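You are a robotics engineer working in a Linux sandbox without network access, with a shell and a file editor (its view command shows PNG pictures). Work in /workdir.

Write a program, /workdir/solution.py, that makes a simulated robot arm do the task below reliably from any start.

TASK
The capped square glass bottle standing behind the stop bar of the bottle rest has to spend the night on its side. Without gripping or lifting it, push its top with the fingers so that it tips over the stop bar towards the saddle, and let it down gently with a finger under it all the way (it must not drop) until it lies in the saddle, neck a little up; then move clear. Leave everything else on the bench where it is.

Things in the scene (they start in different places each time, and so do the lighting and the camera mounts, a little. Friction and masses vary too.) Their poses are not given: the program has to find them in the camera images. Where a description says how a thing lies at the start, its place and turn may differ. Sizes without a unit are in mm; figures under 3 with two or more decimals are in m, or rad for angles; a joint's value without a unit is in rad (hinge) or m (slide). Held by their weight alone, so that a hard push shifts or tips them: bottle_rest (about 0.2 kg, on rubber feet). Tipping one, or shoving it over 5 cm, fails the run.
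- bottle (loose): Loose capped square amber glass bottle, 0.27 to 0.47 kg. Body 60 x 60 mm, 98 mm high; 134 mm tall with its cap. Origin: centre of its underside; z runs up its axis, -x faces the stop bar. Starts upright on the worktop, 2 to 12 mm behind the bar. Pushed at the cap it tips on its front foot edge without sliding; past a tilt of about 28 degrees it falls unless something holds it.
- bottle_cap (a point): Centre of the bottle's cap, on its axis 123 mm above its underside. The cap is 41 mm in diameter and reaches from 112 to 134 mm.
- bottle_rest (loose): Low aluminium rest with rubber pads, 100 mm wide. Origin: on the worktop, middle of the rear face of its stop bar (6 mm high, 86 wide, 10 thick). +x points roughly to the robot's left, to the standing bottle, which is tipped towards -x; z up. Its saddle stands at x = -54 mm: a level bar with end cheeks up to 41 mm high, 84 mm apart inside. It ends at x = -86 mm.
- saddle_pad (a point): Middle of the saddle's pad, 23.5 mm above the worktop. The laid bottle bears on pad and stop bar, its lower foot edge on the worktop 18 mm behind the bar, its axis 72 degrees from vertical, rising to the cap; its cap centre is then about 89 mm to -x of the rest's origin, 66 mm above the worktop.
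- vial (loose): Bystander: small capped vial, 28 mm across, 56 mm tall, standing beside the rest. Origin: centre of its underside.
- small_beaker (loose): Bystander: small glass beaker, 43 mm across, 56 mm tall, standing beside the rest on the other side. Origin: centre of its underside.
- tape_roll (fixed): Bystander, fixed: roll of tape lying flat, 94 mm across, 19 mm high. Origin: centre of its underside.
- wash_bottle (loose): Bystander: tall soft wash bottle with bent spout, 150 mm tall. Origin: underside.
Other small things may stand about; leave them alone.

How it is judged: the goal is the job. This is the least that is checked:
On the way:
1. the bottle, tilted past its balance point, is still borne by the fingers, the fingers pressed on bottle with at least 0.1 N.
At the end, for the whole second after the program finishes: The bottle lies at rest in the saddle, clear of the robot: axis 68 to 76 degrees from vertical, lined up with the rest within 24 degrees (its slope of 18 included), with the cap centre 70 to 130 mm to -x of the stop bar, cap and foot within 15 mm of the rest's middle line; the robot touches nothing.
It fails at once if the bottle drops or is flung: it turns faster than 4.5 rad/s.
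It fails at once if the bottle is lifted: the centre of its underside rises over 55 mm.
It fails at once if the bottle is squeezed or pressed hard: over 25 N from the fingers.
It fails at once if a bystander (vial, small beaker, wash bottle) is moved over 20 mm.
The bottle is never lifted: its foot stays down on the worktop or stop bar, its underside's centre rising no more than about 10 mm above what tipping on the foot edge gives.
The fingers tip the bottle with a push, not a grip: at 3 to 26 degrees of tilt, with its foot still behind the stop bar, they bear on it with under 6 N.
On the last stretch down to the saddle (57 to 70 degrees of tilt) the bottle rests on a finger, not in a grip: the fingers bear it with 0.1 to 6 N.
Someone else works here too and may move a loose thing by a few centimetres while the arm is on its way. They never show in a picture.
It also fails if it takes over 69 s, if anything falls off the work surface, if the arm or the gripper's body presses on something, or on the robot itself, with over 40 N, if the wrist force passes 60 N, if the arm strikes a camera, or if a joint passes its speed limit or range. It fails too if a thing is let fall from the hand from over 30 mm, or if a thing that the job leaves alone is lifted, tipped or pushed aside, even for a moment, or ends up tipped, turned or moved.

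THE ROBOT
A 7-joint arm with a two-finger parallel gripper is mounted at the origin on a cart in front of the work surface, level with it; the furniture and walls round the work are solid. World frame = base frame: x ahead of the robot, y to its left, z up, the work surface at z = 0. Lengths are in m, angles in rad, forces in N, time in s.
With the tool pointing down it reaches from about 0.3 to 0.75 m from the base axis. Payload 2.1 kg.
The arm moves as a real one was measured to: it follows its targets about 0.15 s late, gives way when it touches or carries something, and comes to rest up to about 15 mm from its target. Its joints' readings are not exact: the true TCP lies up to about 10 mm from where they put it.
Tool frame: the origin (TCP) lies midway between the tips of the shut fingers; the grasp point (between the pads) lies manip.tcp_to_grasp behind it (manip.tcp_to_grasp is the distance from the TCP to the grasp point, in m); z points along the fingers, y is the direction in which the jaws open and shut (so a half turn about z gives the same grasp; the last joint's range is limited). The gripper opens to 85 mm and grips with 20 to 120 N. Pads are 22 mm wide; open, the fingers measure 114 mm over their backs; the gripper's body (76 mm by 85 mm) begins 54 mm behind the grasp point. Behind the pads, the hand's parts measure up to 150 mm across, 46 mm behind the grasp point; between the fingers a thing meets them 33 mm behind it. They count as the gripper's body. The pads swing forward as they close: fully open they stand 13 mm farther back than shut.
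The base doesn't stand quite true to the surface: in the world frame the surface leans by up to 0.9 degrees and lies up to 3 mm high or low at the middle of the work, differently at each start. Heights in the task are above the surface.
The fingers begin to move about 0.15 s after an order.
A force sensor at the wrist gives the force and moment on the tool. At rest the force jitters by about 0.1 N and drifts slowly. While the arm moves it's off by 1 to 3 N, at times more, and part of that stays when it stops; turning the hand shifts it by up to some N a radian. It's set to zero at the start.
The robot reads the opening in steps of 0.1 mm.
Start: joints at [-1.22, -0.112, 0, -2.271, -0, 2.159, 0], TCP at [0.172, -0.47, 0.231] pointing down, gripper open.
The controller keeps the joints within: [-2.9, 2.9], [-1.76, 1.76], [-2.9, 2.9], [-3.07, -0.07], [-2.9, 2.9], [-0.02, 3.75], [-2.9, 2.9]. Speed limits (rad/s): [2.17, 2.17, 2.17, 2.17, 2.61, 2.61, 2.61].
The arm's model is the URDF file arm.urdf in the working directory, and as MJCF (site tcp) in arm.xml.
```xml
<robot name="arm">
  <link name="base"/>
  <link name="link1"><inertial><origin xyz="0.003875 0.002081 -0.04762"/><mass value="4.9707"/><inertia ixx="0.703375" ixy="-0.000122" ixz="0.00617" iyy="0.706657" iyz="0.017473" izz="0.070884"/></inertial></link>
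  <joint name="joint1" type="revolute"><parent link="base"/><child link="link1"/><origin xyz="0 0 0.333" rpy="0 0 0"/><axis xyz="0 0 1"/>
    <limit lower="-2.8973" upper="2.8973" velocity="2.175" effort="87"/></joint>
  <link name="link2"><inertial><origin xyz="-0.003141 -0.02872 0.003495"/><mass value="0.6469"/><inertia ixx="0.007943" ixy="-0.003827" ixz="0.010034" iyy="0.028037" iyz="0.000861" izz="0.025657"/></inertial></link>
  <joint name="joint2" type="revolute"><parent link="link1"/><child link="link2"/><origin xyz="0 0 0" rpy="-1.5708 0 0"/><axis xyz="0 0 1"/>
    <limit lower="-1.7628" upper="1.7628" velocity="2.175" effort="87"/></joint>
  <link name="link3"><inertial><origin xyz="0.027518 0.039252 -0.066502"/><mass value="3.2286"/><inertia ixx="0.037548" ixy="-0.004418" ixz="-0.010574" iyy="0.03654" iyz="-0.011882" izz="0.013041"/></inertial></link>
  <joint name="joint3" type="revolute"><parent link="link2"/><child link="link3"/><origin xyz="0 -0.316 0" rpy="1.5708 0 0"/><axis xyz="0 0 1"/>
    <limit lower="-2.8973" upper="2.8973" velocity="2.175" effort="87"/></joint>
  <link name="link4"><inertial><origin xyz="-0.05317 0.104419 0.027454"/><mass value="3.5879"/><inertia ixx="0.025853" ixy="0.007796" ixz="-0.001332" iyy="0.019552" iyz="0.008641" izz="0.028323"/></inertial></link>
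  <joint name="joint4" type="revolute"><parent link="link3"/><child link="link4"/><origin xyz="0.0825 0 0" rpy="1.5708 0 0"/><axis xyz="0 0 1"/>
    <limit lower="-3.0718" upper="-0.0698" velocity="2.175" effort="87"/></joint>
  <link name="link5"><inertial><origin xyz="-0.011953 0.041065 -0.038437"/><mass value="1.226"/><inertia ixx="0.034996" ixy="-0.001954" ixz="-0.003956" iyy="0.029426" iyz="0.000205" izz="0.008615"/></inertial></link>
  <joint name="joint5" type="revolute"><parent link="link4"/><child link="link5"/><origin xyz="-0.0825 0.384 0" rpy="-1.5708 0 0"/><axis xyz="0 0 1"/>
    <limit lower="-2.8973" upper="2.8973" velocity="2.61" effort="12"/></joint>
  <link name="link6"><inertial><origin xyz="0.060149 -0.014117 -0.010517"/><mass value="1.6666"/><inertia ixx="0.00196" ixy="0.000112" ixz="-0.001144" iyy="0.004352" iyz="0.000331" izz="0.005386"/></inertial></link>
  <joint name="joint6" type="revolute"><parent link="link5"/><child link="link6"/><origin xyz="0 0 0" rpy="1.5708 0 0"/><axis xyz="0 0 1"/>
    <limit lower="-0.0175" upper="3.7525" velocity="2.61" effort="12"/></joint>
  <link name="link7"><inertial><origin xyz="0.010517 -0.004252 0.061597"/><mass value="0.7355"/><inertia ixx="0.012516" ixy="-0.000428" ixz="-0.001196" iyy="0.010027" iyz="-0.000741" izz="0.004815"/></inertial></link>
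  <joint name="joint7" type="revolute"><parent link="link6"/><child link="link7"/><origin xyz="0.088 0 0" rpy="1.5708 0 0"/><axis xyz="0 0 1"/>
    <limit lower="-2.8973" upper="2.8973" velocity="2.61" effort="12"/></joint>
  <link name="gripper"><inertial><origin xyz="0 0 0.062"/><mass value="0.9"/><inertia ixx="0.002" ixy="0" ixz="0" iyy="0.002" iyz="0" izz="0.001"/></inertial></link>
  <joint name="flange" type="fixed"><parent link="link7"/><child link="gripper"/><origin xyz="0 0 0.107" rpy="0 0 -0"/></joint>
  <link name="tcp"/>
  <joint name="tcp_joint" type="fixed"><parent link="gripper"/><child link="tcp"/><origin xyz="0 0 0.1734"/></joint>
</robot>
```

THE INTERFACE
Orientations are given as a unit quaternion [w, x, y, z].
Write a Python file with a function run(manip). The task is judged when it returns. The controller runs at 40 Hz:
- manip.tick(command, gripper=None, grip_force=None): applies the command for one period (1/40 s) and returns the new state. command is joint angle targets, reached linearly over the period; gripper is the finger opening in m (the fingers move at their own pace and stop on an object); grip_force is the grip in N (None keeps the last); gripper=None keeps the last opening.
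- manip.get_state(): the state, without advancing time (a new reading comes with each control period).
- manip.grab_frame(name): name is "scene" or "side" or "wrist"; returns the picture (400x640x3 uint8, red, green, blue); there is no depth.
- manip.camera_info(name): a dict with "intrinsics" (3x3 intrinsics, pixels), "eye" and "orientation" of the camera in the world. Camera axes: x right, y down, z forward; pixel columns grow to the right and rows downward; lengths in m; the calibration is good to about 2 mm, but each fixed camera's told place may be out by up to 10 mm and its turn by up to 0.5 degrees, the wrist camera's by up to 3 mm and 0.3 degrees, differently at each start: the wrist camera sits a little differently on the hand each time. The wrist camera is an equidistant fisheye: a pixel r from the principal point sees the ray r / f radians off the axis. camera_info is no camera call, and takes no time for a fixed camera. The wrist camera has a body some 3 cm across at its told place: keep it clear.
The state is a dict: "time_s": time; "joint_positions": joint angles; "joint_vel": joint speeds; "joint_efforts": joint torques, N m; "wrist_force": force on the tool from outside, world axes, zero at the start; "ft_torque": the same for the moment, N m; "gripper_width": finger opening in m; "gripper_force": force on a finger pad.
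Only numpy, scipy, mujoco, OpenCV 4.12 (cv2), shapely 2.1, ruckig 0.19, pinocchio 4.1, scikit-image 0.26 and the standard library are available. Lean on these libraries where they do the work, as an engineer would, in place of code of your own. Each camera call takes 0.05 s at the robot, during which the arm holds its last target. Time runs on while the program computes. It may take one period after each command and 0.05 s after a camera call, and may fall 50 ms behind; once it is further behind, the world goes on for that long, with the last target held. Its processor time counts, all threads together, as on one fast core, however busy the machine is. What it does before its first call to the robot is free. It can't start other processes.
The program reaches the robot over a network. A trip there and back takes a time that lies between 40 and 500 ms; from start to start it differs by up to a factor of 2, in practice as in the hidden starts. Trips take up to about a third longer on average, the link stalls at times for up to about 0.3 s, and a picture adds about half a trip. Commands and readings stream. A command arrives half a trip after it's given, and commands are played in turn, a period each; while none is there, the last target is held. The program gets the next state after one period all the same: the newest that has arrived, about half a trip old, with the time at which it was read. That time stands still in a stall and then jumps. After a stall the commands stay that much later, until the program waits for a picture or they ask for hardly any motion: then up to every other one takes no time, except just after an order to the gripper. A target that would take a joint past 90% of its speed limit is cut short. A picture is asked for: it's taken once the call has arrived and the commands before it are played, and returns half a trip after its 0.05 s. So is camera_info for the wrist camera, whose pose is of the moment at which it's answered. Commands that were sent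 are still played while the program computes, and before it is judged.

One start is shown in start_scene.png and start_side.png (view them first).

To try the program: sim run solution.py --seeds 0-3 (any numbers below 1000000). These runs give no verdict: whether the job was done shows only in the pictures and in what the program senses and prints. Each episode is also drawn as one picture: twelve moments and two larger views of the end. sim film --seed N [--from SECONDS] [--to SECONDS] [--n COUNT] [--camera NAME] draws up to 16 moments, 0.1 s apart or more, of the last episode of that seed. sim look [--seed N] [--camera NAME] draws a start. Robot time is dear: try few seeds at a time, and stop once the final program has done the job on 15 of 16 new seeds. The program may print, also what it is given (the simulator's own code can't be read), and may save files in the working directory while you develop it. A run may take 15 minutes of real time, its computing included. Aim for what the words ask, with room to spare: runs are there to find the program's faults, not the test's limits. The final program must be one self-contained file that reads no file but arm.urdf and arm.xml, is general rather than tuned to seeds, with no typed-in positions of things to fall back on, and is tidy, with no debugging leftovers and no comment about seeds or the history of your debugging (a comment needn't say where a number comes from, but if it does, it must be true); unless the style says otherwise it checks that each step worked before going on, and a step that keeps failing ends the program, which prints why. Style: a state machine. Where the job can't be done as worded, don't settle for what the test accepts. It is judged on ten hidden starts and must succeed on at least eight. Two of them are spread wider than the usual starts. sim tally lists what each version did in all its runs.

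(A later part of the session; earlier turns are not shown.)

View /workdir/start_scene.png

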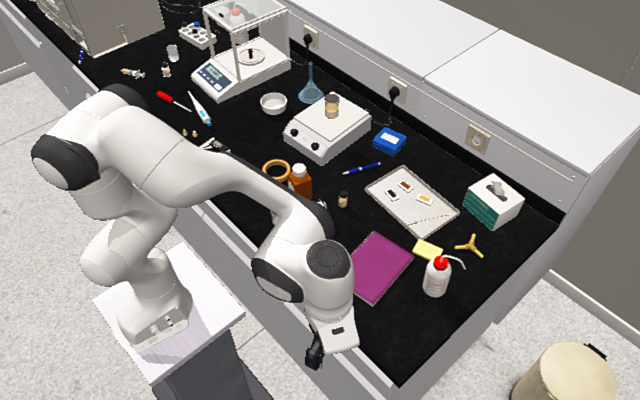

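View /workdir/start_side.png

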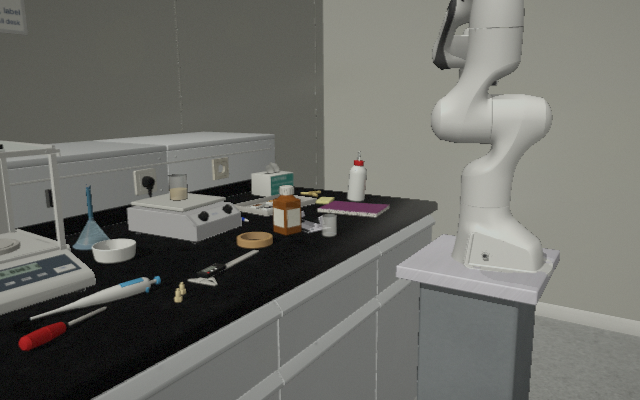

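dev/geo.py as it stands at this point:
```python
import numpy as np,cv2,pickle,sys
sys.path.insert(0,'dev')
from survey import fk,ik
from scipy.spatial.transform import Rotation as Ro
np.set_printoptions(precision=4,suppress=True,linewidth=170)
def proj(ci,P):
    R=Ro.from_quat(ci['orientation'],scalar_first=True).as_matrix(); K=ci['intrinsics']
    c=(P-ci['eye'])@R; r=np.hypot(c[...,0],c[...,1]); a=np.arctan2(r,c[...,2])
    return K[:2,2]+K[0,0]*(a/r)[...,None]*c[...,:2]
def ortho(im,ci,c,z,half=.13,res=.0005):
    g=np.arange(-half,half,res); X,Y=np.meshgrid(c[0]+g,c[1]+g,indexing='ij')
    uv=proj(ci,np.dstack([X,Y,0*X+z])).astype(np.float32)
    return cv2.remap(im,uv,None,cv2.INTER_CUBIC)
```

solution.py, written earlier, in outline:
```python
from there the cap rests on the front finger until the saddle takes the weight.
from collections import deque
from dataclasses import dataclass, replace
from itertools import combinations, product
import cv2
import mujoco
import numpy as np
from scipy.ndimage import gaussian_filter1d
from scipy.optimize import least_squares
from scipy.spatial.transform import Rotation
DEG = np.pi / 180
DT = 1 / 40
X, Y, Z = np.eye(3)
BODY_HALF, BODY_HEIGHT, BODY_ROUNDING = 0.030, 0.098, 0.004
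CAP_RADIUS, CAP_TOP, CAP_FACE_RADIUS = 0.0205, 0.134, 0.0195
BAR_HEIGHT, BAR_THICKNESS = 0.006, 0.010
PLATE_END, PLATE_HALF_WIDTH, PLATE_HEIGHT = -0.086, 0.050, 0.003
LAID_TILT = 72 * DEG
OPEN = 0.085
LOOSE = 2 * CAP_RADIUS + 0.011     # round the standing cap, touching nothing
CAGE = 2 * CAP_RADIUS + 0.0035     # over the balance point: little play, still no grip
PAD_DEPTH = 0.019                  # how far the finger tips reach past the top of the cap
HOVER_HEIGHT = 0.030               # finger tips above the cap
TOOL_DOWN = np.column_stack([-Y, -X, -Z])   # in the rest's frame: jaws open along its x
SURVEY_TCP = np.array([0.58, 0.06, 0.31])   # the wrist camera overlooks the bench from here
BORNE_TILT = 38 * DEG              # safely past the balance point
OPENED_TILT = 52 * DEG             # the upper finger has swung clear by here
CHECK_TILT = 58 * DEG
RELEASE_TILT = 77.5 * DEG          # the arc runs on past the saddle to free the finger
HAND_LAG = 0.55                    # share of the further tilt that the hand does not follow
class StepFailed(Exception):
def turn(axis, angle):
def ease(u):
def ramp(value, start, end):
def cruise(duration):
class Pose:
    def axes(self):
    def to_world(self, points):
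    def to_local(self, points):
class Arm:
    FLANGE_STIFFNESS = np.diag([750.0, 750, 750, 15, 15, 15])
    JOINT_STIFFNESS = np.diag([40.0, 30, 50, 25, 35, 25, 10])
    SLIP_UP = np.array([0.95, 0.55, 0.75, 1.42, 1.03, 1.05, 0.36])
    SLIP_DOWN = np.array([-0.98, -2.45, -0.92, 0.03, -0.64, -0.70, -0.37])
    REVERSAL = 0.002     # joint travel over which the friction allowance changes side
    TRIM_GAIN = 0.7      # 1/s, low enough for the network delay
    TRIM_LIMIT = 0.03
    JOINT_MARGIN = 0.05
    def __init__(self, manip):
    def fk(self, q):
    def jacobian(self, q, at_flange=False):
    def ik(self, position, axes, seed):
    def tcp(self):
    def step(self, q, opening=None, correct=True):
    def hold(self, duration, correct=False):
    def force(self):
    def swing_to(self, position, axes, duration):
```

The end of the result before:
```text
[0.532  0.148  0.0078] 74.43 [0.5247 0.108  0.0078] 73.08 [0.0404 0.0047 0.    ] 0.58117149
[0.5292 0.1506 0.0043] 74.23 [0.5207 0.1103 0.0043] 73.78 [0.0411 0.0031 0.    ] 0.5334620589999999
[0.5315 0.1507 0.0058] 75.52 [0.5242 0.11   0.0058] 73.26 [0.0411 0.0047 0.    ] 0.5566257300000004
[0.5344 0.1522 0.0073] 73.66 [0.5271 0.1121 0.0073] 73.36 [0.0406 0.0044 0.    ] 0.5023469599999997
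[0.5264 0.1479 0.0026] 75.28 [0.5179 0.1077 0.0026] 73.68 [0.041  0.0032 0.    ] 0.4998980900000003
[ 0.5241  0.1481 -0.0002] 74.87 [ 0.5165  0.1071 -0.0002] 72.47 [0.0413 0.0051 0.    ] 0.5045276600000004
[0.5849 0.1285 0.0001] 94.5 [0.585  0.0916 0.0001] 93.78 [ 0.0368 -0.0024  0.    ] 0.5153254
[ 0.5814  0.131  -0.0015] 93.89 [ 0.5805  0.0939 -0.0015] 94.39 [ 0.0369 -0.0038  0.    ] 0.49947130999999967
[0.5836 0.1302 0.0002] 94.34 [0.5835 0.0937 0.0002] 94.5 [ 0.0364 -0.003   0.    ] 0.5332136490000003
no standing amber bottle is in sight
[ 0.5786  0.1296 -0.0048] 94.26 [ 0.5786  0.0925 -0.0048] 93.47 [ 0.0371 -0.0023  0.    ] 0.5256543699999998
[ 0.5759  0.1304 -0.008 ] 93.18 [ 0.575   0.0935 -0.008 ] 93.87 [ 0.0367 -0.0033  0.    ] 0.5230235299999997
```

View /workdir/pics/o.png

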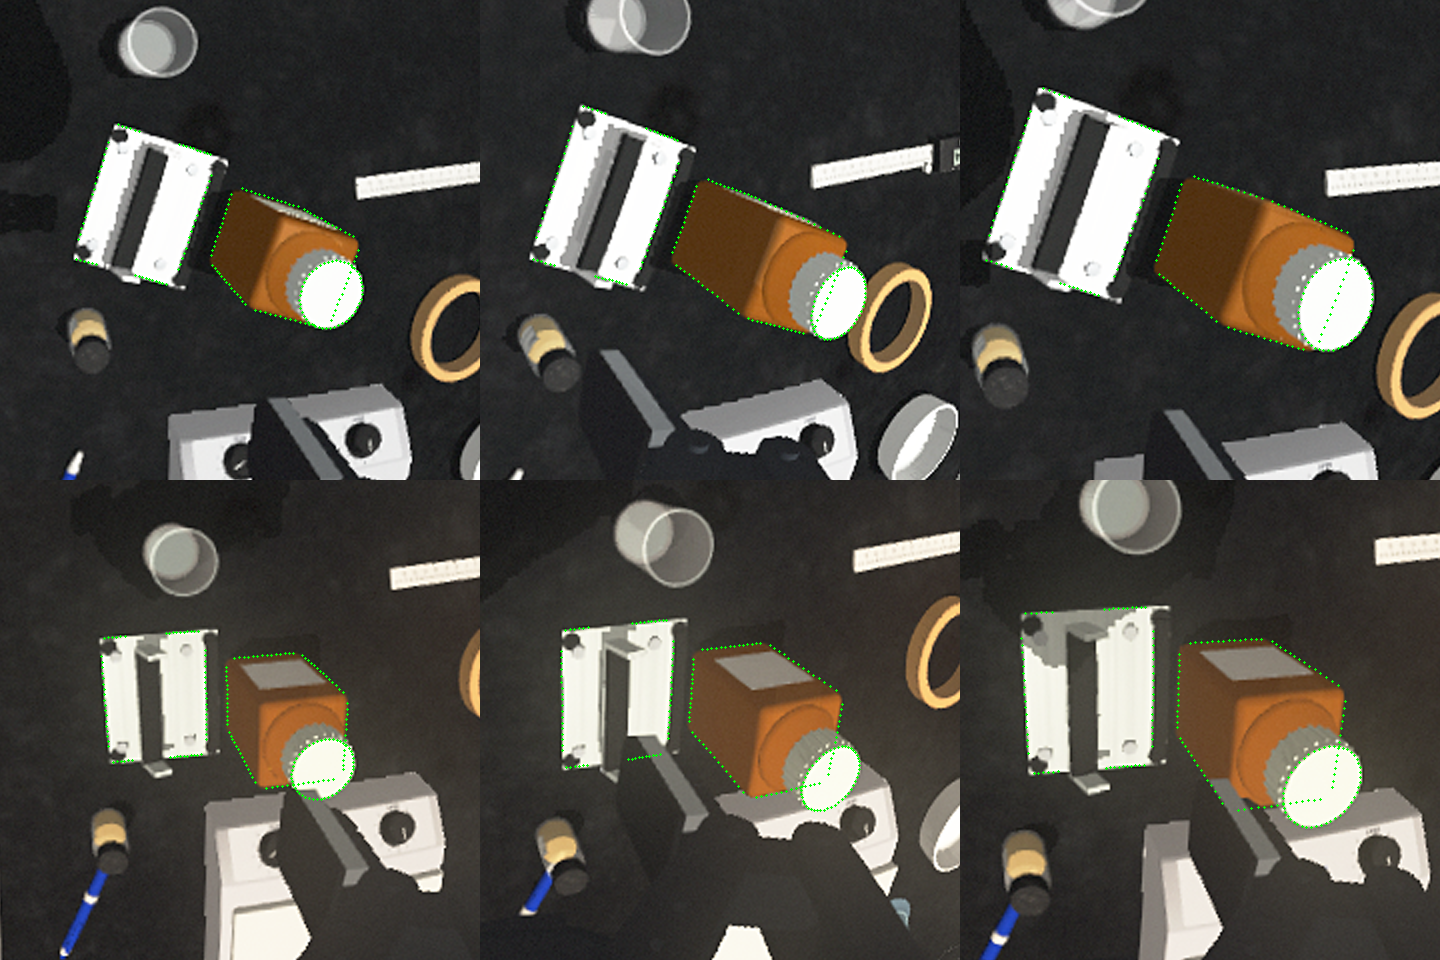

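```bash
cd /workdir; cat >> solution.py <<'E'


# ---------------------------------------------------------------------------------- job

class Arc:
    """Where the bottle and the hand are at each tilt of the bottle."""

    def __init__(self, bottle, rest):
        self.edge = replace(bottle, origin=bottle.to_world(-BODY_HALF * X))   # front foot edge
        self.gap = max(rest.to_local(self.edge.origin)[0], 0.0)
        self.shift = np.zeros(3)

    def bottle(self, tilt):
        foot = np.zeros(3)
        if BAR_HEIGHT * np.tan(tilt) > self.gap:
            # The front face now lies on the bar's edge. The foot either slides back along
            # the worktop or hangs where it met the bar; the path runs between the two.
            overhang = (BAR_HEIGHT / np.cos(min(tilt, LAID_TILT)) + np.hypot(self.gap, BAR_HEIGHT)) / 2
            foot = np.array([overhang * np.sin(tilt) - self.gap, 0, BAR_HEIGHT - overhang * np.cos(tilt)])
        edge = Pose(self.edge.to_world(foot) + self.shift, self.edge.yaw, tilt)
        return replace(edge, origin=edge.to_world(BODY_HALF * X))

    def hand(self, tilt):
        """TCP position, tool axes and opening."""
        opening = (LOOSE + (CAGE - LOOSE) * ramp(tilt, 4 * DEG, 16 * DEG)
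                   + (OPEN - CAGE) * ramp(tilt, BORNE_TILT, OPENED_TILT))
        play = (min(opening, LOOSE if tilt < BORNE_TILT else CAGE) / 2 - CAP_RADIUS) * (1 - ramp(tilt, 28 * DEG, BORNE_TILT))
        lean = tilt - HAND_LAG * max(tilt - BORNE_TILT, 0.0)
        axes = Pose(np.zeros(3), self.edge.yaw, lean).axes @ TOOL_DOWN
        rim = self.bottle(tilt).to_world([-CAP_RADIUS, 0, CAP_TOP])
        position = rim + axes @ [0, play - opening / 2, PAD_DEPTH + tip_setback(opening)]
        return position, axes, opening


class Job:
    """The state machine. Each state returns the next one, or raises StepFailed."""

    def __init__(self, manip):
        self.manip = manip
        self.arm = Arm(manip)
        self.bottle = self.rest = self.arc = None
        self.tilt = 0.0

    def look(self):
        self.arm.hold(0.4)
        image = self.manip.grab_frame("wrist")
        return View(image, self.manip.camera_info("wrist"))

    def over_cap(self, tip_height):
        position = self.bottle.to_world(Z * (CAP_TOP + tip_height - tip_setback(OPEN)))
        return position, self.bottle.axes @ TOOL_DOWN

    def tilt_to(self, tilt, rate):
        start = self.tilt
        self.arm.follow(lambda u: self.arc.hand(start + u * (tilt - start)), 0.8 + (tilt - start) / rate)
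        self.tilt = tilt

    def relook(self):
        self.bottle, self.rest = locate(self.look())
        print(self.bottle, self.rest, self.rest.to_local(self.bottle.origin))

    def survey(self):
        self.arm.swing_to(SURVEY_TCP, turn(Z, 90 * DEG) @ TOOL_DOWN, 2.8)
        self.relook()
        return self.hover

    def hover(self):
        self.arm.line_to(*self.over_cap(HOVER_HEIGHT), speed=0.12)
        self.arm.hold(0.6, correct=True)
        self.relook()
        return self.straddle

    def straddle(self):
        self.arm.line_to(*self.over_cap(-PAD_DEPTH), speed=0.03, correct=True)
        self.relook()
        self.arc = Arc(self.bottle, self.rest)
        position, axes, opening = self.arc.hand(0.0)
        self.arm.line_to(position, axes, 0.02, opening, correct=True)
        self.look()
        return self.tip

    def tip(self):
        self.tilt_to(20 * DEG, 7 * DEG)
        self.look()
        self.tilt_to(BORNE_TILT, 7 * DEG)
        self.look()
        self.tilt_to(CHECK_TILT, 6 * DEG)
        self.look()
        self.tilt_to(RELEASE_TILT, 5 * DEG)
        self.look()
        position, axes = self.arm.fk(self.arm.wanted)
        self.arm.line_to(position - 0.05 * axes[:, 2], axes, 0.04)
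        self.arm.line_to(position - 0.07 * axes[:, 2] + 0.10 * Z, axes, 0.1)
        self.look()


def run(manip):
    job = Job(manip)
    state = job.survey
    while state:
        state = state()
E
cat > dev/logrun.py <<'E'
import pickle,sys,types,traceback,numpy as np
S=types.ModuleType('sol');sys.modules['sol']=S;exec(open('solution.py').read(),S.__dict__)
np.set_printoptions(precision=4,suppress=True)
class P:
    def __init__(s,m): s.m=m;s.log=[];s.shots=[];s.tcp_to_grasp=m.tcp_to_grasp;s.arm=None
    def get_state(s): return s.m.get_state()
    def tick(s,c,gripper=None,grip_force=None):
        st=s.m.tick(c,gripper=gripper,grip_force=grip_force);a=sys._getframe(1).f_locals['self']
        s.log.append((np.array(c),st,a.wanted.copy(),a.opening,a.trim.copy()));return st
    def grab_frame(s,n): s.im=s.m.grab_frame(n);return s.im
    def camera_info(s,n):
        ci=s.m.camera_info(n);s.shots.append((s.im,ci,s.m.get_state(),len(s.log)));return ci
def run(m):
    key=int(abs(m.camera_info('scene')['eye'][0])*1e6);p=P(m)
    try:S.run(p)
    except Exception:traceback.print_exc(file=sys.stdout)
    pickle.dump((p.log,p.shots),open('data/run_%d.pkl'%key,'wb'));print('key',key)
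E
cat > dev/chk.py <<'E'
from geo import *
sys.path.insert(0,'.')
import solution as S
class Mn:
    def get_state(s): return {'joint_positions':[-1.22,-.112,0,-2.271,0,2.159,0]}
a=S.Arm(Mn())
for x,y,yaw in [(.53,.15,74),(.58,.13,94),(.45,.05,60),(.66,.2,120),(.45,.2,120),(.66,.05,60)]:
    q=a.ik(S.SURVEY_TCP,S.turn(S.Z,np.pi/2)@S.TOOL_DOWN,a.wanted);print(q)
    b=S.Pose(np.array([x,y,0]),yaw*S.DEG);r=S.Pose(b.to_world([-.037,0,0]),b.yaw);arc=S.Arc(b,r)
    for t in np.arange(0,78,.5):
        p,R,w=arc.hand(t*S.DEG);q=a.ik(p,R,q)
        if t in(0,38,58,77.5):a.fk(q);print(t,r.to_local(p),round(w,4),q,a.data.body('link6').xpos,a.data.body('link7').xpos)
E
python dev/chk.py; sim run dev/logrun.py --seeds 0
```

```text
[-0.6115  0.0997  0.7433 -1.8394 -0.0716  1.9121  0.1533]
0.0 [0.037  0.     0.1117] 0.052 [-0.453   0.2834  0.7366 -2.1999 -0.2795  2.3926  0.7499] [0.4516 0.1101 0.3921] [0.53   0.15   0.3921]
38.0 [-0.0375  0.      0.1085] 0.0445 [-1.1769  0.2882  1.1194 -2.4492  0.7823  2.5702 -0.4818] [ 0.3958 -0.0352  0.3546] [ 0.4619 -0.0876  0.3295]
58.0 [-0.0475  0.      0.0889] 0.085 [-1.2439  0.4643  1.0912 -2.4401  0.8264  2.5697 -0.6605] [ 0.3935 -0.0738  0.3196] [ 0.4502 -0.1284  0.2801]
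77.5 [-0.0645  0.      0.0583] 0.085 [-1.281   0.666   1.0023 -2.3986  0.8046  2.5387 -0.8138] [ 0.39   -0.1191  0.2689] [ 0.4381 -0.1704  0.216 ]
[-0.6115  0.0997  0.7433 -1.8394 -0.0716  1.9121  0.1533]
0.0 [ 0.037  -0.      0.1117] 0.052 [-0.4504  0.4143  0.7039 -2.0297 -0.3636  2.3195  0.3938] [0.5013 0.0906 0.3921] [0.58   0.13   0.3921]
38.0 [-0.0375  0.      0.1085] 0.0445 [-1.0093  0.6759  0.9502 -1.9917  0.1473  2.2688 -0.3111] [ 0.5122 -0.1012  0.3461] [ 0.5972 -0.1165  0.3295]
58.0 [-0.0475 -0.      0.0889] 0.085 [-1.0533  0.8221  0.9408 -1.9286  0.1827  2.2136 -0.4109] [ 0.518  -0.1406  0.3058] [ 0.6002 -0.1589  0.2801]
77.5 [-0.0645 -0.      0.0583] 0.085 [-1.0729  0.9925  0.904  -1.8219  0.1962  2.1293 -0.5053] [ 0.5248 -0.184   0.2513] [ 0.6032 -0.2025  0.216 ]
[-0.6115  0.0997  0.7433 -1.8394 -0.0716  1.9121  0.1533]
0.0 [ 0.037  -0.      0.1117] 0.052 [-0.644  -0.0528  0.7601 -2.5436  0.0612  2.5044  0.5899] [0.3622 0.0442 0.3921] [0.45   0.05   0.3921]
38.0 [-0.0375 -0.      0.1085] 0.0445 [-0.6009 -0.1273  0.3001 -2.7349  1.1668  2.3869 -0.7548] [ 0.2947 -0.0908  0.3666] [ 0.3264 -0.164   0.3295]
58.0 [-0.0475 -0.      0.0889] 0.085 [-0.6579  0.0021  0.2257 -2.7099  1.2729  2.2759 -0.9948] [ 0.2889 -0.1332  0.3341] [ 0.3052 -0.2008  0.2801]
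77.5 [-0.0645  0.      0.0583] 0.085 [-0.7392  0.1984  0.1581 -2.6473  1.3042  2.1497 -1.2104] [ 0.2796 -0.183   0.2841] [ 0.2833 -0.2386  0.216 ]
[-0.6115  0.0997  0.7433 -1.8394 -0.0716  1.9121  0.1533]
0.0 [ 0.037  -0.      0.1117] 0.052 [-0.2771  0.7189  0.7114 -1.5955 -0.5264  2.1144  0.0667] [0.5869 0.151  0.3921] [0.66   0.2    0.3921]
38.0 [-0.0375 -0.      0.1085] 0.0445 [-0.4134  1.1903  0.836  -0.9234 -0.1627  1.625  -0.3832] [ 0.6999 -0.0324  0.3497] [ 0.7836 -0.014   0.3295]
seed 0: ran (42.68 s, 1.4 s of it while the program computed)
  peaks (forces smoothed over 0.04 s; joint_speed as a share of its limit): {'wrist_N': 0.96, 'joint_speed': 0.23}
  printed:
    Pose(origin=array([0.535 , 0.1459, 0.0087]), yaw=np.float64(1.3117474764442418), tilt=0.0) Pose(origin=array([0.5279, 0.106 , 0.0087]), yaw=np.float64(1.2740117628966732), tilt=0.0) [0.0402 0.005  0.    ]
    Pose(origin=array([0.5375, 0.1524, 0.0051]), yaw=np.float64(1.3119579534074026), tilt=0.0) Pose(origin=array([0.5296, 0.1124, 0.0051]), yaw=np.float64(1.275482128211017), tilt=0.0) [0.0406 0.0041 0.    ]
    Pose(origin=array([0.5374, 0.1537, 0.0052]), yaw=np.float64(1.3007231216666657), tilt=0.0) Pose(origin=array([0.5291, 0.1138, 0.0052]), yaw=np.float64(1.2789057552994738), tilt=0.0) [0.0406 0.0035 0.    ]
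    key 139507
seed 0 drawn, picture: /workdir/pics/film_3_0.png
1 run
Traceback (most recent call last):
  File "/workdir/dev/chk.py", line 11, in <module>
    p,R,w=arc.hand(t*S.DEG);q=a.ik(p,R,q)
                              ~~~~^^^^^^^
  File "/workdir/solution.py", line 150, in ik
    raise StepFailed(f"the arm cannot reach {np.round(position, 3)}")
solution.StepFailed: the arm cannot reach [0.7   0.131 0.094]
```

View /workdir/pics/film_3_0.png

```bash
cd /workdir; cat > dev/an.py <<'E'
from geo import *
log,sh=pickle.load(open('data/run_%s.pkl'%sys.argv[1],'rb'))
w=[s[0] for s in sh]
while len(w)%3:w.append(0*w[0])
cv2.imwrite('pics/o.png',np.vstack([np.hstack(w[i:i+3]) for i in range(0,len(w),3)])[...,::-1])
W=[fk(l[2]) for l in log];P=np.array([a for a,b in W]);Q=np.array([l[2] for l in log])
print([s[3] for s in sh])
for i in range(140,len(log),int(sys.argv[2]) if len(sys.argv)>2 else 16):
    s=log[i][1];p,R=fk(s['joint_positions']);lo=max(0,i-50);k=lo+np.argmin(np.linalg.norm(Q[lo:i+1]-s['joint_positions'],axis=1))
    print(i,'%.1f'%s['time_s'],i-k,np.round(R.T@(p-P[k])*1e3,1),np.round(Ro.from_matrix(W[k][1].T@R).as_rotvec(degrees=True),1),'lean %.1f'%np.degrees(np.arccos(-R[2,2])),'w %.1f %.1f'%(log[i][3]*1e3,s['gripper_width']*1e3),'F',np.round(R.T@s['wrist_force'],1),'%.2f'%s['gripper_force'])
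E
python dev/an.py 139507
```

View /workdir/pics/o.png

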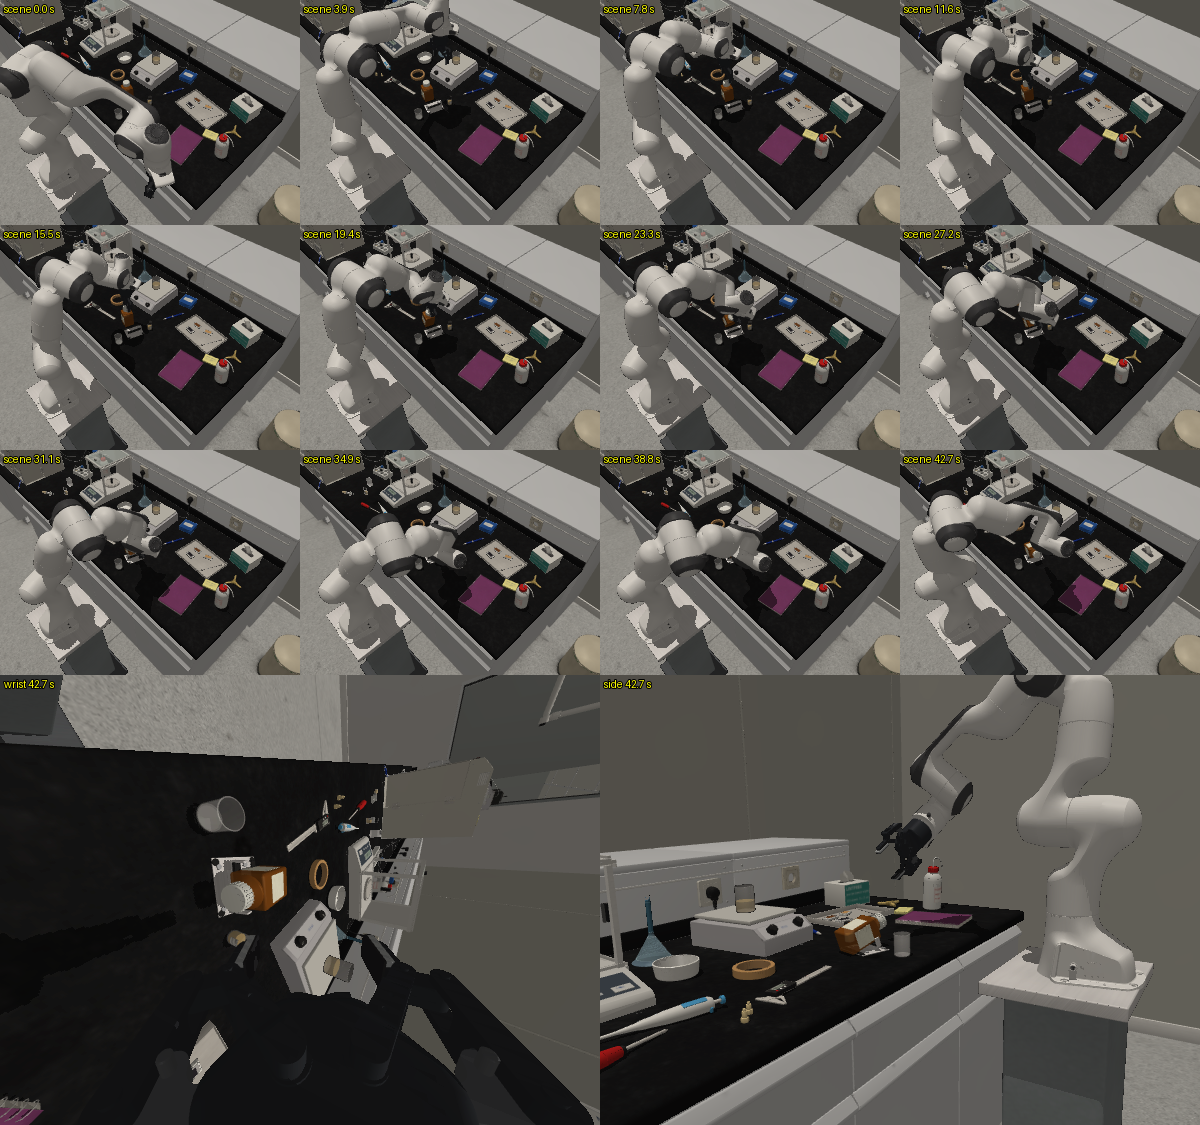

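```text
[128, 260, 379, 449, 611, 762, 943, 1147, 1322]
140 4.6 6 [-0.1 -1.  -0.4] [ 0.2 -0.2  0.5] lean 0.3 w 85.0 85.3 F [-1.5  0.7  0.2] 0.00
156 5.0 18 [-0.2 -0.9  0.9] [ 0.2 -0.2  0.3] lean 0.3 w 85.0 85.3 F [-1.2  1.  -0. ] 0.00
172 5.4 19 [-1.2 -3.2  2.6] [ 0.3 -0.5 -0.2] lean 0.6 w 85.0 85.3 F [-2.1 -0.4  1.3] 0.00
188 5.8 19 [-2.6 -3.8  4.4] [ 0.4 -0.6 -0.2] lean 0.7 w 85.0 85.3 F [-0.7  1.2  0.3] 0.00
204 6.2 19 [-3.4 -3.   4.1] [ 0.2 -0.6 -0.2] lean 0.6 w 85.0 85.3 F [-2.   1.3 -0.2] 0.00
220 6.6 20 [-2.9 -1.5  2.5] [ 0.1 -0.5 -0.2] lean 0.5 w 85.0 85.3 F [-1.5  1.1  0.4] 0.00
236 7.0 24 [-0.9 -0.7  1.3] [ 0.1 -0.3  0.2] lean 0.3 w 85.0 85.3 F [-1.   0.9  0.1] 0.00
252 7.4 38 [-0.2 -0.4  0.7] [ 0.2 -0.2  0.2] lean 0.3 w 85.0 85.3 F [-1.1  0.5  0. ] 0.00
268 9.0 50 [ 0.3 -0.2 -0.2] [ 0.1 -0.1  0.2] lean 0.2 w 85.0 85.3 F [-1.   0.3  0. ] 0.00
284 9.4 50 [ 0.3  0.  -0.1] [ 0.1 -0.1  0.1] lean 0.1 w 85.0 85.3 F [-1.2  0.3 -0.3] 0.00
300 9.8 21 [-0.3  0.5  0.5] [-0.  -0.   0.1] lean 0.1 w 85.0 85.3 F [-1.   0.6 -0.4] 0.00
316 10.2 21 [-0.5  0.6  0.8] [-0.  -0.1  0.1] lean 0.1 w 85.0 85.3 F [-1.9  0.4 -0.2] 0.00
332 10.6 20 [-0.4  0.4  0.4] [-0. -0.  0.] lean 0.1 w 85.0 85.3 F [-0.6  1.4 -0.1] 0.00
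348 11.0 20 [-0.2  0.3  0.2] [-0. -0.  0.] lean 0.0 w 85.0 85.3 F [-0.9  0.8 -0.1] 0.00
364 11.4 21 [-0.   0.1  0.3] [ 0. -0.  0.] lean 0.0 w 85.0 85.3 F [-1.1  0.9  0.7] 0.00
380 13.0 29 [ 0.2 -0.  -0.3] [0. 0. 0.] lean 0.0 w 85.0 85.3 F [-1.1  0.4 -0.1] 0.00
396 13.4 45 [ 0.2 -0.  -0.3] [0. 0. 0.] lean 0.0 w 78.5 85.1 F [-0.8  0.4 -0.1] 0.00
412 13.8 17 [ 0.1  0.3 -0.4] [-0.1  0.1 -0.1] lean 0.1 w 60.4 79.5 F [-1.2  1.   0. ] 0.00
428 14.2 15 [ 0.8 -0.  -0.9] [-0.1  0.1 -0.2] lean 0.1 w 52.1 61.7 F [-1.2  0.7  0. ] 0.00
444 14.6 14 [ 0.5 -0.  -1.1] [-0.1  0.  -0.1] lean 0.1 w 52.0 52.3 F [-1.   0.5  0.4] 0.00
460 15.7 30 [ 0.5 -0.  -1.1] [-0.1  0.  -0. ] lean 0.1 w 52.0 52.0 F [-1.2  0.8  0.1] 0.00
476 16.1 19 [ 0.5  0.1 -0.7] [0. 0. 0.] lean 0.1 w 52.0 52.0 F [-1.   0.5  0.4] 0.00
492 16.5 19 [ 1.   0.7 -0.3] [ 0.1 -0.   0.1] lean 1.7 w 51.9 52.0 F [-1.3 -0.  -0.2] 0.00
508 16.9 21 [ 0.6 -0.1 -0.1] [ 0.2 -0.   0.1] lean 4.2 w 50.3 52.0 F [-0.3  0.2  0.4] 0.25
524 17.3 21 [ 0.4  0.1 -0.4] [ 0.1 -0.   0.1] lean 7.0 w 47.8 50.7 F [-1.1 -0.1  0.1] 0.29
540 17.7 22 [ 0.3  0.1 -0.7] [0.1 0.  0. ] lean 9.5 w 45.5 48.5 F [-2.  -0.1 -0.5] 0.35
556 18.1 21 [ 0.   0.5 -0.7] [-0.   0.1  0. ] lean 12.4 w 44.5 45.9 F [-1.6 -0.1 -0.6] 0.28
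572 18.5 22 [-0.2  0.7 -0.5] [-0.2  0.1  0. ] lean 14.9 w 44.5 44.6 F [-1.1 -0.2 -0.8] 0.25
588 18.9 21 [-0.4  1.1 -0.4] [-0.3  0.1 -0. ] lean 17.7 w 44.5 44.5 F [-0.8 -0.1 -0.6] 0.20
604 19.3 22 [-0.7  0.7 -0.2] [-0.2  0.1 -0.1] lean 19.5 w 44.5 44.5 F [-1.5  0.5  0.1] 0.12
620 20.5 34 [-0.7 -0.  -0.2] [-0.2  0.1 -0.2] lean 19.7 w 44.5 44.5 F [-1.   0.1 -0.3] 0.09
636 20.9 23 [-0.7  0.  -0.2] [-0.2  0.1 -0.1] lean 19.8 w 44.5 44.5 F [-1.1 -0.1 -0.2] 0.10
652 21.3 19 [-0.1  0.5  0.5] [ 0.1 -0.  -0. ] lean 21.4 w 44.5 44.5 F [-1.2 -0.5 -0.6] 0.12
668 21.7 19 [0.1 1.3 0.3] [-0.  -0.   0.1] lean 24.0 w 44.5 44.5 F [-1.2 -0.1  0.2] 0.06
684 22.1 20 [0.  1.5 0. ] [-0.  0.  0.] lean 26.6 w 44.5 44.5 F [-0.8 -0.1 -1.1] 0.03
700 22.5 20 [ 0.   1.3 -0.2] [-0.1  0.   0. ] lean 29.3 w 44.5 44.5 F [-1.5  0.4 -0.4] 0.00
716 22.8 27 [-0.1  0.5 -0.2] [-0.1  0.1 -0.1] lean 30.9 w 44.5 44.5 F [-0.8 -0.4 -0.1] 0.00
732 23.3 26 [-0.2  1.5 -0.4] [-0.1  0.1 -0. ] lean 33.9 w 44.5 44.5 F [-1.5  0.3 -0.7] 0.08
748 23.7 26 [-0.2  1.4 -0.3] [-0.2  0.  -0.1] lean 36.5 w 44.5 44.5 F [-2.1  0.7 -1. ] 0.11
764 25.0 30 [-0.3 -0.4  0.5] [-0.1  0.  -0.1] lean 37.7 w 44.5 44.5 F [-1.1  0.2 -0.8] 0.11
780 25.4 46 [-0.3 -0.4  0.5] [-0.1  0.  -0.1] lean 37.7 w 44.8 44.5 F [-1.1  0.3 -0.6] 0.11
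796 25.8 25 [-0.  -0.1  0.2] [-0.1  0.1 -0.1] lean 38.0 w 48.9 44.7 F [-1.5  0.4 -0.7] 0.14
812 26.2 21 [ 0.2  0.  -0.2] [-0.1  0.1 -0. ] lean 38.9 w 57.3 48.3 F [-1.3  1.  -0.9] 0.37
828 26.6 21 [-0.1  0.   0.2] [-0.1  0.  -0. ] lean 40.0 w 67.6 56.7 F [-1.2  0.6 -1.1] 0.13
844 26.9 26 [-0.1 -0.1  0.4] [-0. -0. -0.] lean 40.7 w 77.1 64.1 F [-1.3  0.6 -0.4] 0.33
860 27.4 27 [ 0.7 -0.2  0.4] [-0.  0. -0.] lean 41.8 w 83.6 72.0 F [-1.1  0.5 -1. ] 0.21
876 27.8 28 [ 0.5 -0.1  0.2] [-0.1  0.1 -0. ] lean 42.7 w 85.0 80.8 F [-1.3  0.6 -0.6] 0.31
892 28.2 29 [ 0.4  1.5 -0.2] [-0.1  0.1  0. ] lean 43.7 w 85.0 84.8 F [-1.5  0.3 -0.3] 0.27
908 28.4 36 [ 0.3  1.6 -0.4] [-0.2  0.   0. ] lean 44.3 w 85.0 85.0 F [-1.6  0.3 -0.8] 0.27
924 29.0 30 [ 0.3  1.2 -0.5] [-0.1 -0.   0. ] lean 45.8 w 85.0 85.0 F [-1.   0.2 -0.9] 0.32
940 29.4 33 [ 0.3  0.8 -0.5] [-0.  0. -0.] lean 46.6 w 85.0 85.0 F [-1.5  0.7 -1.6] 0.35
956 30.6 44 [ 0.6  0.2 -0.4] [-0.  0. -0.] lean 46.8 w 85.0 85.0 F [-1.4  0.7 -1.1] 0.35
972 31.1 50 [ 0.6 -0.4 -0.4] [-0.1  0.  -0. ] lean 46.9 w 85.0 85.0 F [-1.4  0.7 -1.3] 0.35
988 31.5 22 [ 0.1  0.7 -0.4] [-0.1  0.  -0. ] lean 47.4 w 85.0 85.0 F [-1.5  0.3 -1.3] 0.32
1004 31.8 24 [ 0.1  0.7 -0.2] [-0.1  0.  -0. ] lean 48.2 w 85.0 85.0 F [-0.9  0.2 -1. ] 0.33
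1020 32.3 24 [ 0.4 -0.3  0. ] [-0.   0.1  0. ] lean 49.1 w 85.0 85.0 F [-1.1  0.5 -1.2] 0.37
1036 32.7 28 [0.1 0.2 0. ] [-0.  0. -0.] lean 49.8 w 85.0 85.0 F [-1.1  0.6 -1.3] 0.33
1052 33.1 27 [ 0.3 -0.2  0.2] [-0.   0.1  0. ] lean 50.7 w 85.0 85.0 F [-1.   0.2 -0.9] 0.33
1068 33.5 27 [ 0.4 -0.2  0.2] [-0.   0.1  0. ] lean 51.7 w 85.0 85.0 F [-1.1  0.1 -0.5] 0.33
1084 33.9 27 [ 0.5 -0.1  0.2] [-0.   0.1  0. ] lean 52.5 w 85.0 85.0 F [-0.9  0.5 -1.4] 0.35
1100 34.2 29 [ 0.5  0.2 -0.1] [-0.   0.1 -0. ] lean 53.3 w 85.0 85.0 F [-1.2  0.7 -1.4] 0.37
1116 34.7 27 [ 0.5 -1.1  0.1] [ 0.1 -0.  -0. ] lean 54.4 w 85.0 85.0 F [-1.  -0.6 -1.2] 0.00
1132 35.1 27 [ 0.5 -1.2  0.2] [ 0.1 -0.  -0. ] lean 55.3 w 85.0 85.0 F [-0.7  0.1 -1.1] 0.00
1148 36.2 32 [ 0.6 -1.6  0.5] [ 0.2 -0.  -0. ] lean 55.8 w 85.0 85.0 F [-1.1  0.  -1.3] 0.00
1164 36.6 48 [ 0.6 -1.6  0.5] [ 0.2 -0.  -0. ] lean 55.8 w 85.0 85.0 F [-1.1 -0.  -1. ] 0.00
1180 37.0 19 [ 0.9 -1.9  0.3] [ 0.  -0.  -0.1] lean 55.8 w 85.0 85.0 F [-0.6 -0.2 -0.6] 0.00
1196 37.4 20 [ 1.5 -1.8 -0.4] [ 0.1  0.1 -0.1] lean 55.8 w 85.0 85.0 F [-0.7 -0.3 -1.2] 0.00
1212 37.8 18 [ 1.3 -1.7  0. ] [ 0.   0.1 -0.1] lean 55.8 w 85.0 85.0 F [-1.4 -0.2 -0.6] 0.00
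1228 38.2 18 [ 1.  -1.7  0.2] [-0.   0.  -0.1] lean 55.7 w 85.0 85.0 F [-0.8 -0.5 -1.6] 0.00
1244 38.6 8 [ 0.6 -1.2  0.7] [-0.1 -0.  -0.1] lean 55.7 w 85.0 85.0 F [-1.1 -0.1 -0.7] 0.00
1260 39.0 18 [ 0.7 -2.2  0.6] [ 0.1 -0.1 -0.1] lean 55.9 w 85.0 85.0 F [-1.   0.1 -0.6] 0.00
1276 39.4 18 [ 2.6 -3.2  0. ] [ 0.3 -0.1 -0.3] lean 56.1 w 85.0 85.0 F [-1.4  0.  -1.6] 0.00
1292 39.8 19 [ 2.6 -4.5 -1.6] [ 0.3 -0.1 -0.3] lean 56.1 w 85.0 85.0 F [-2.1  0.6 -1.8] 0.00
1308 40.2 20 [ 1.1 -2.1 -0.4] [-0.1 -0.2 -0.2] lean 55.7 w 85.0 85.0 F [-0.9 -0.9 -0.8] 0.00
```

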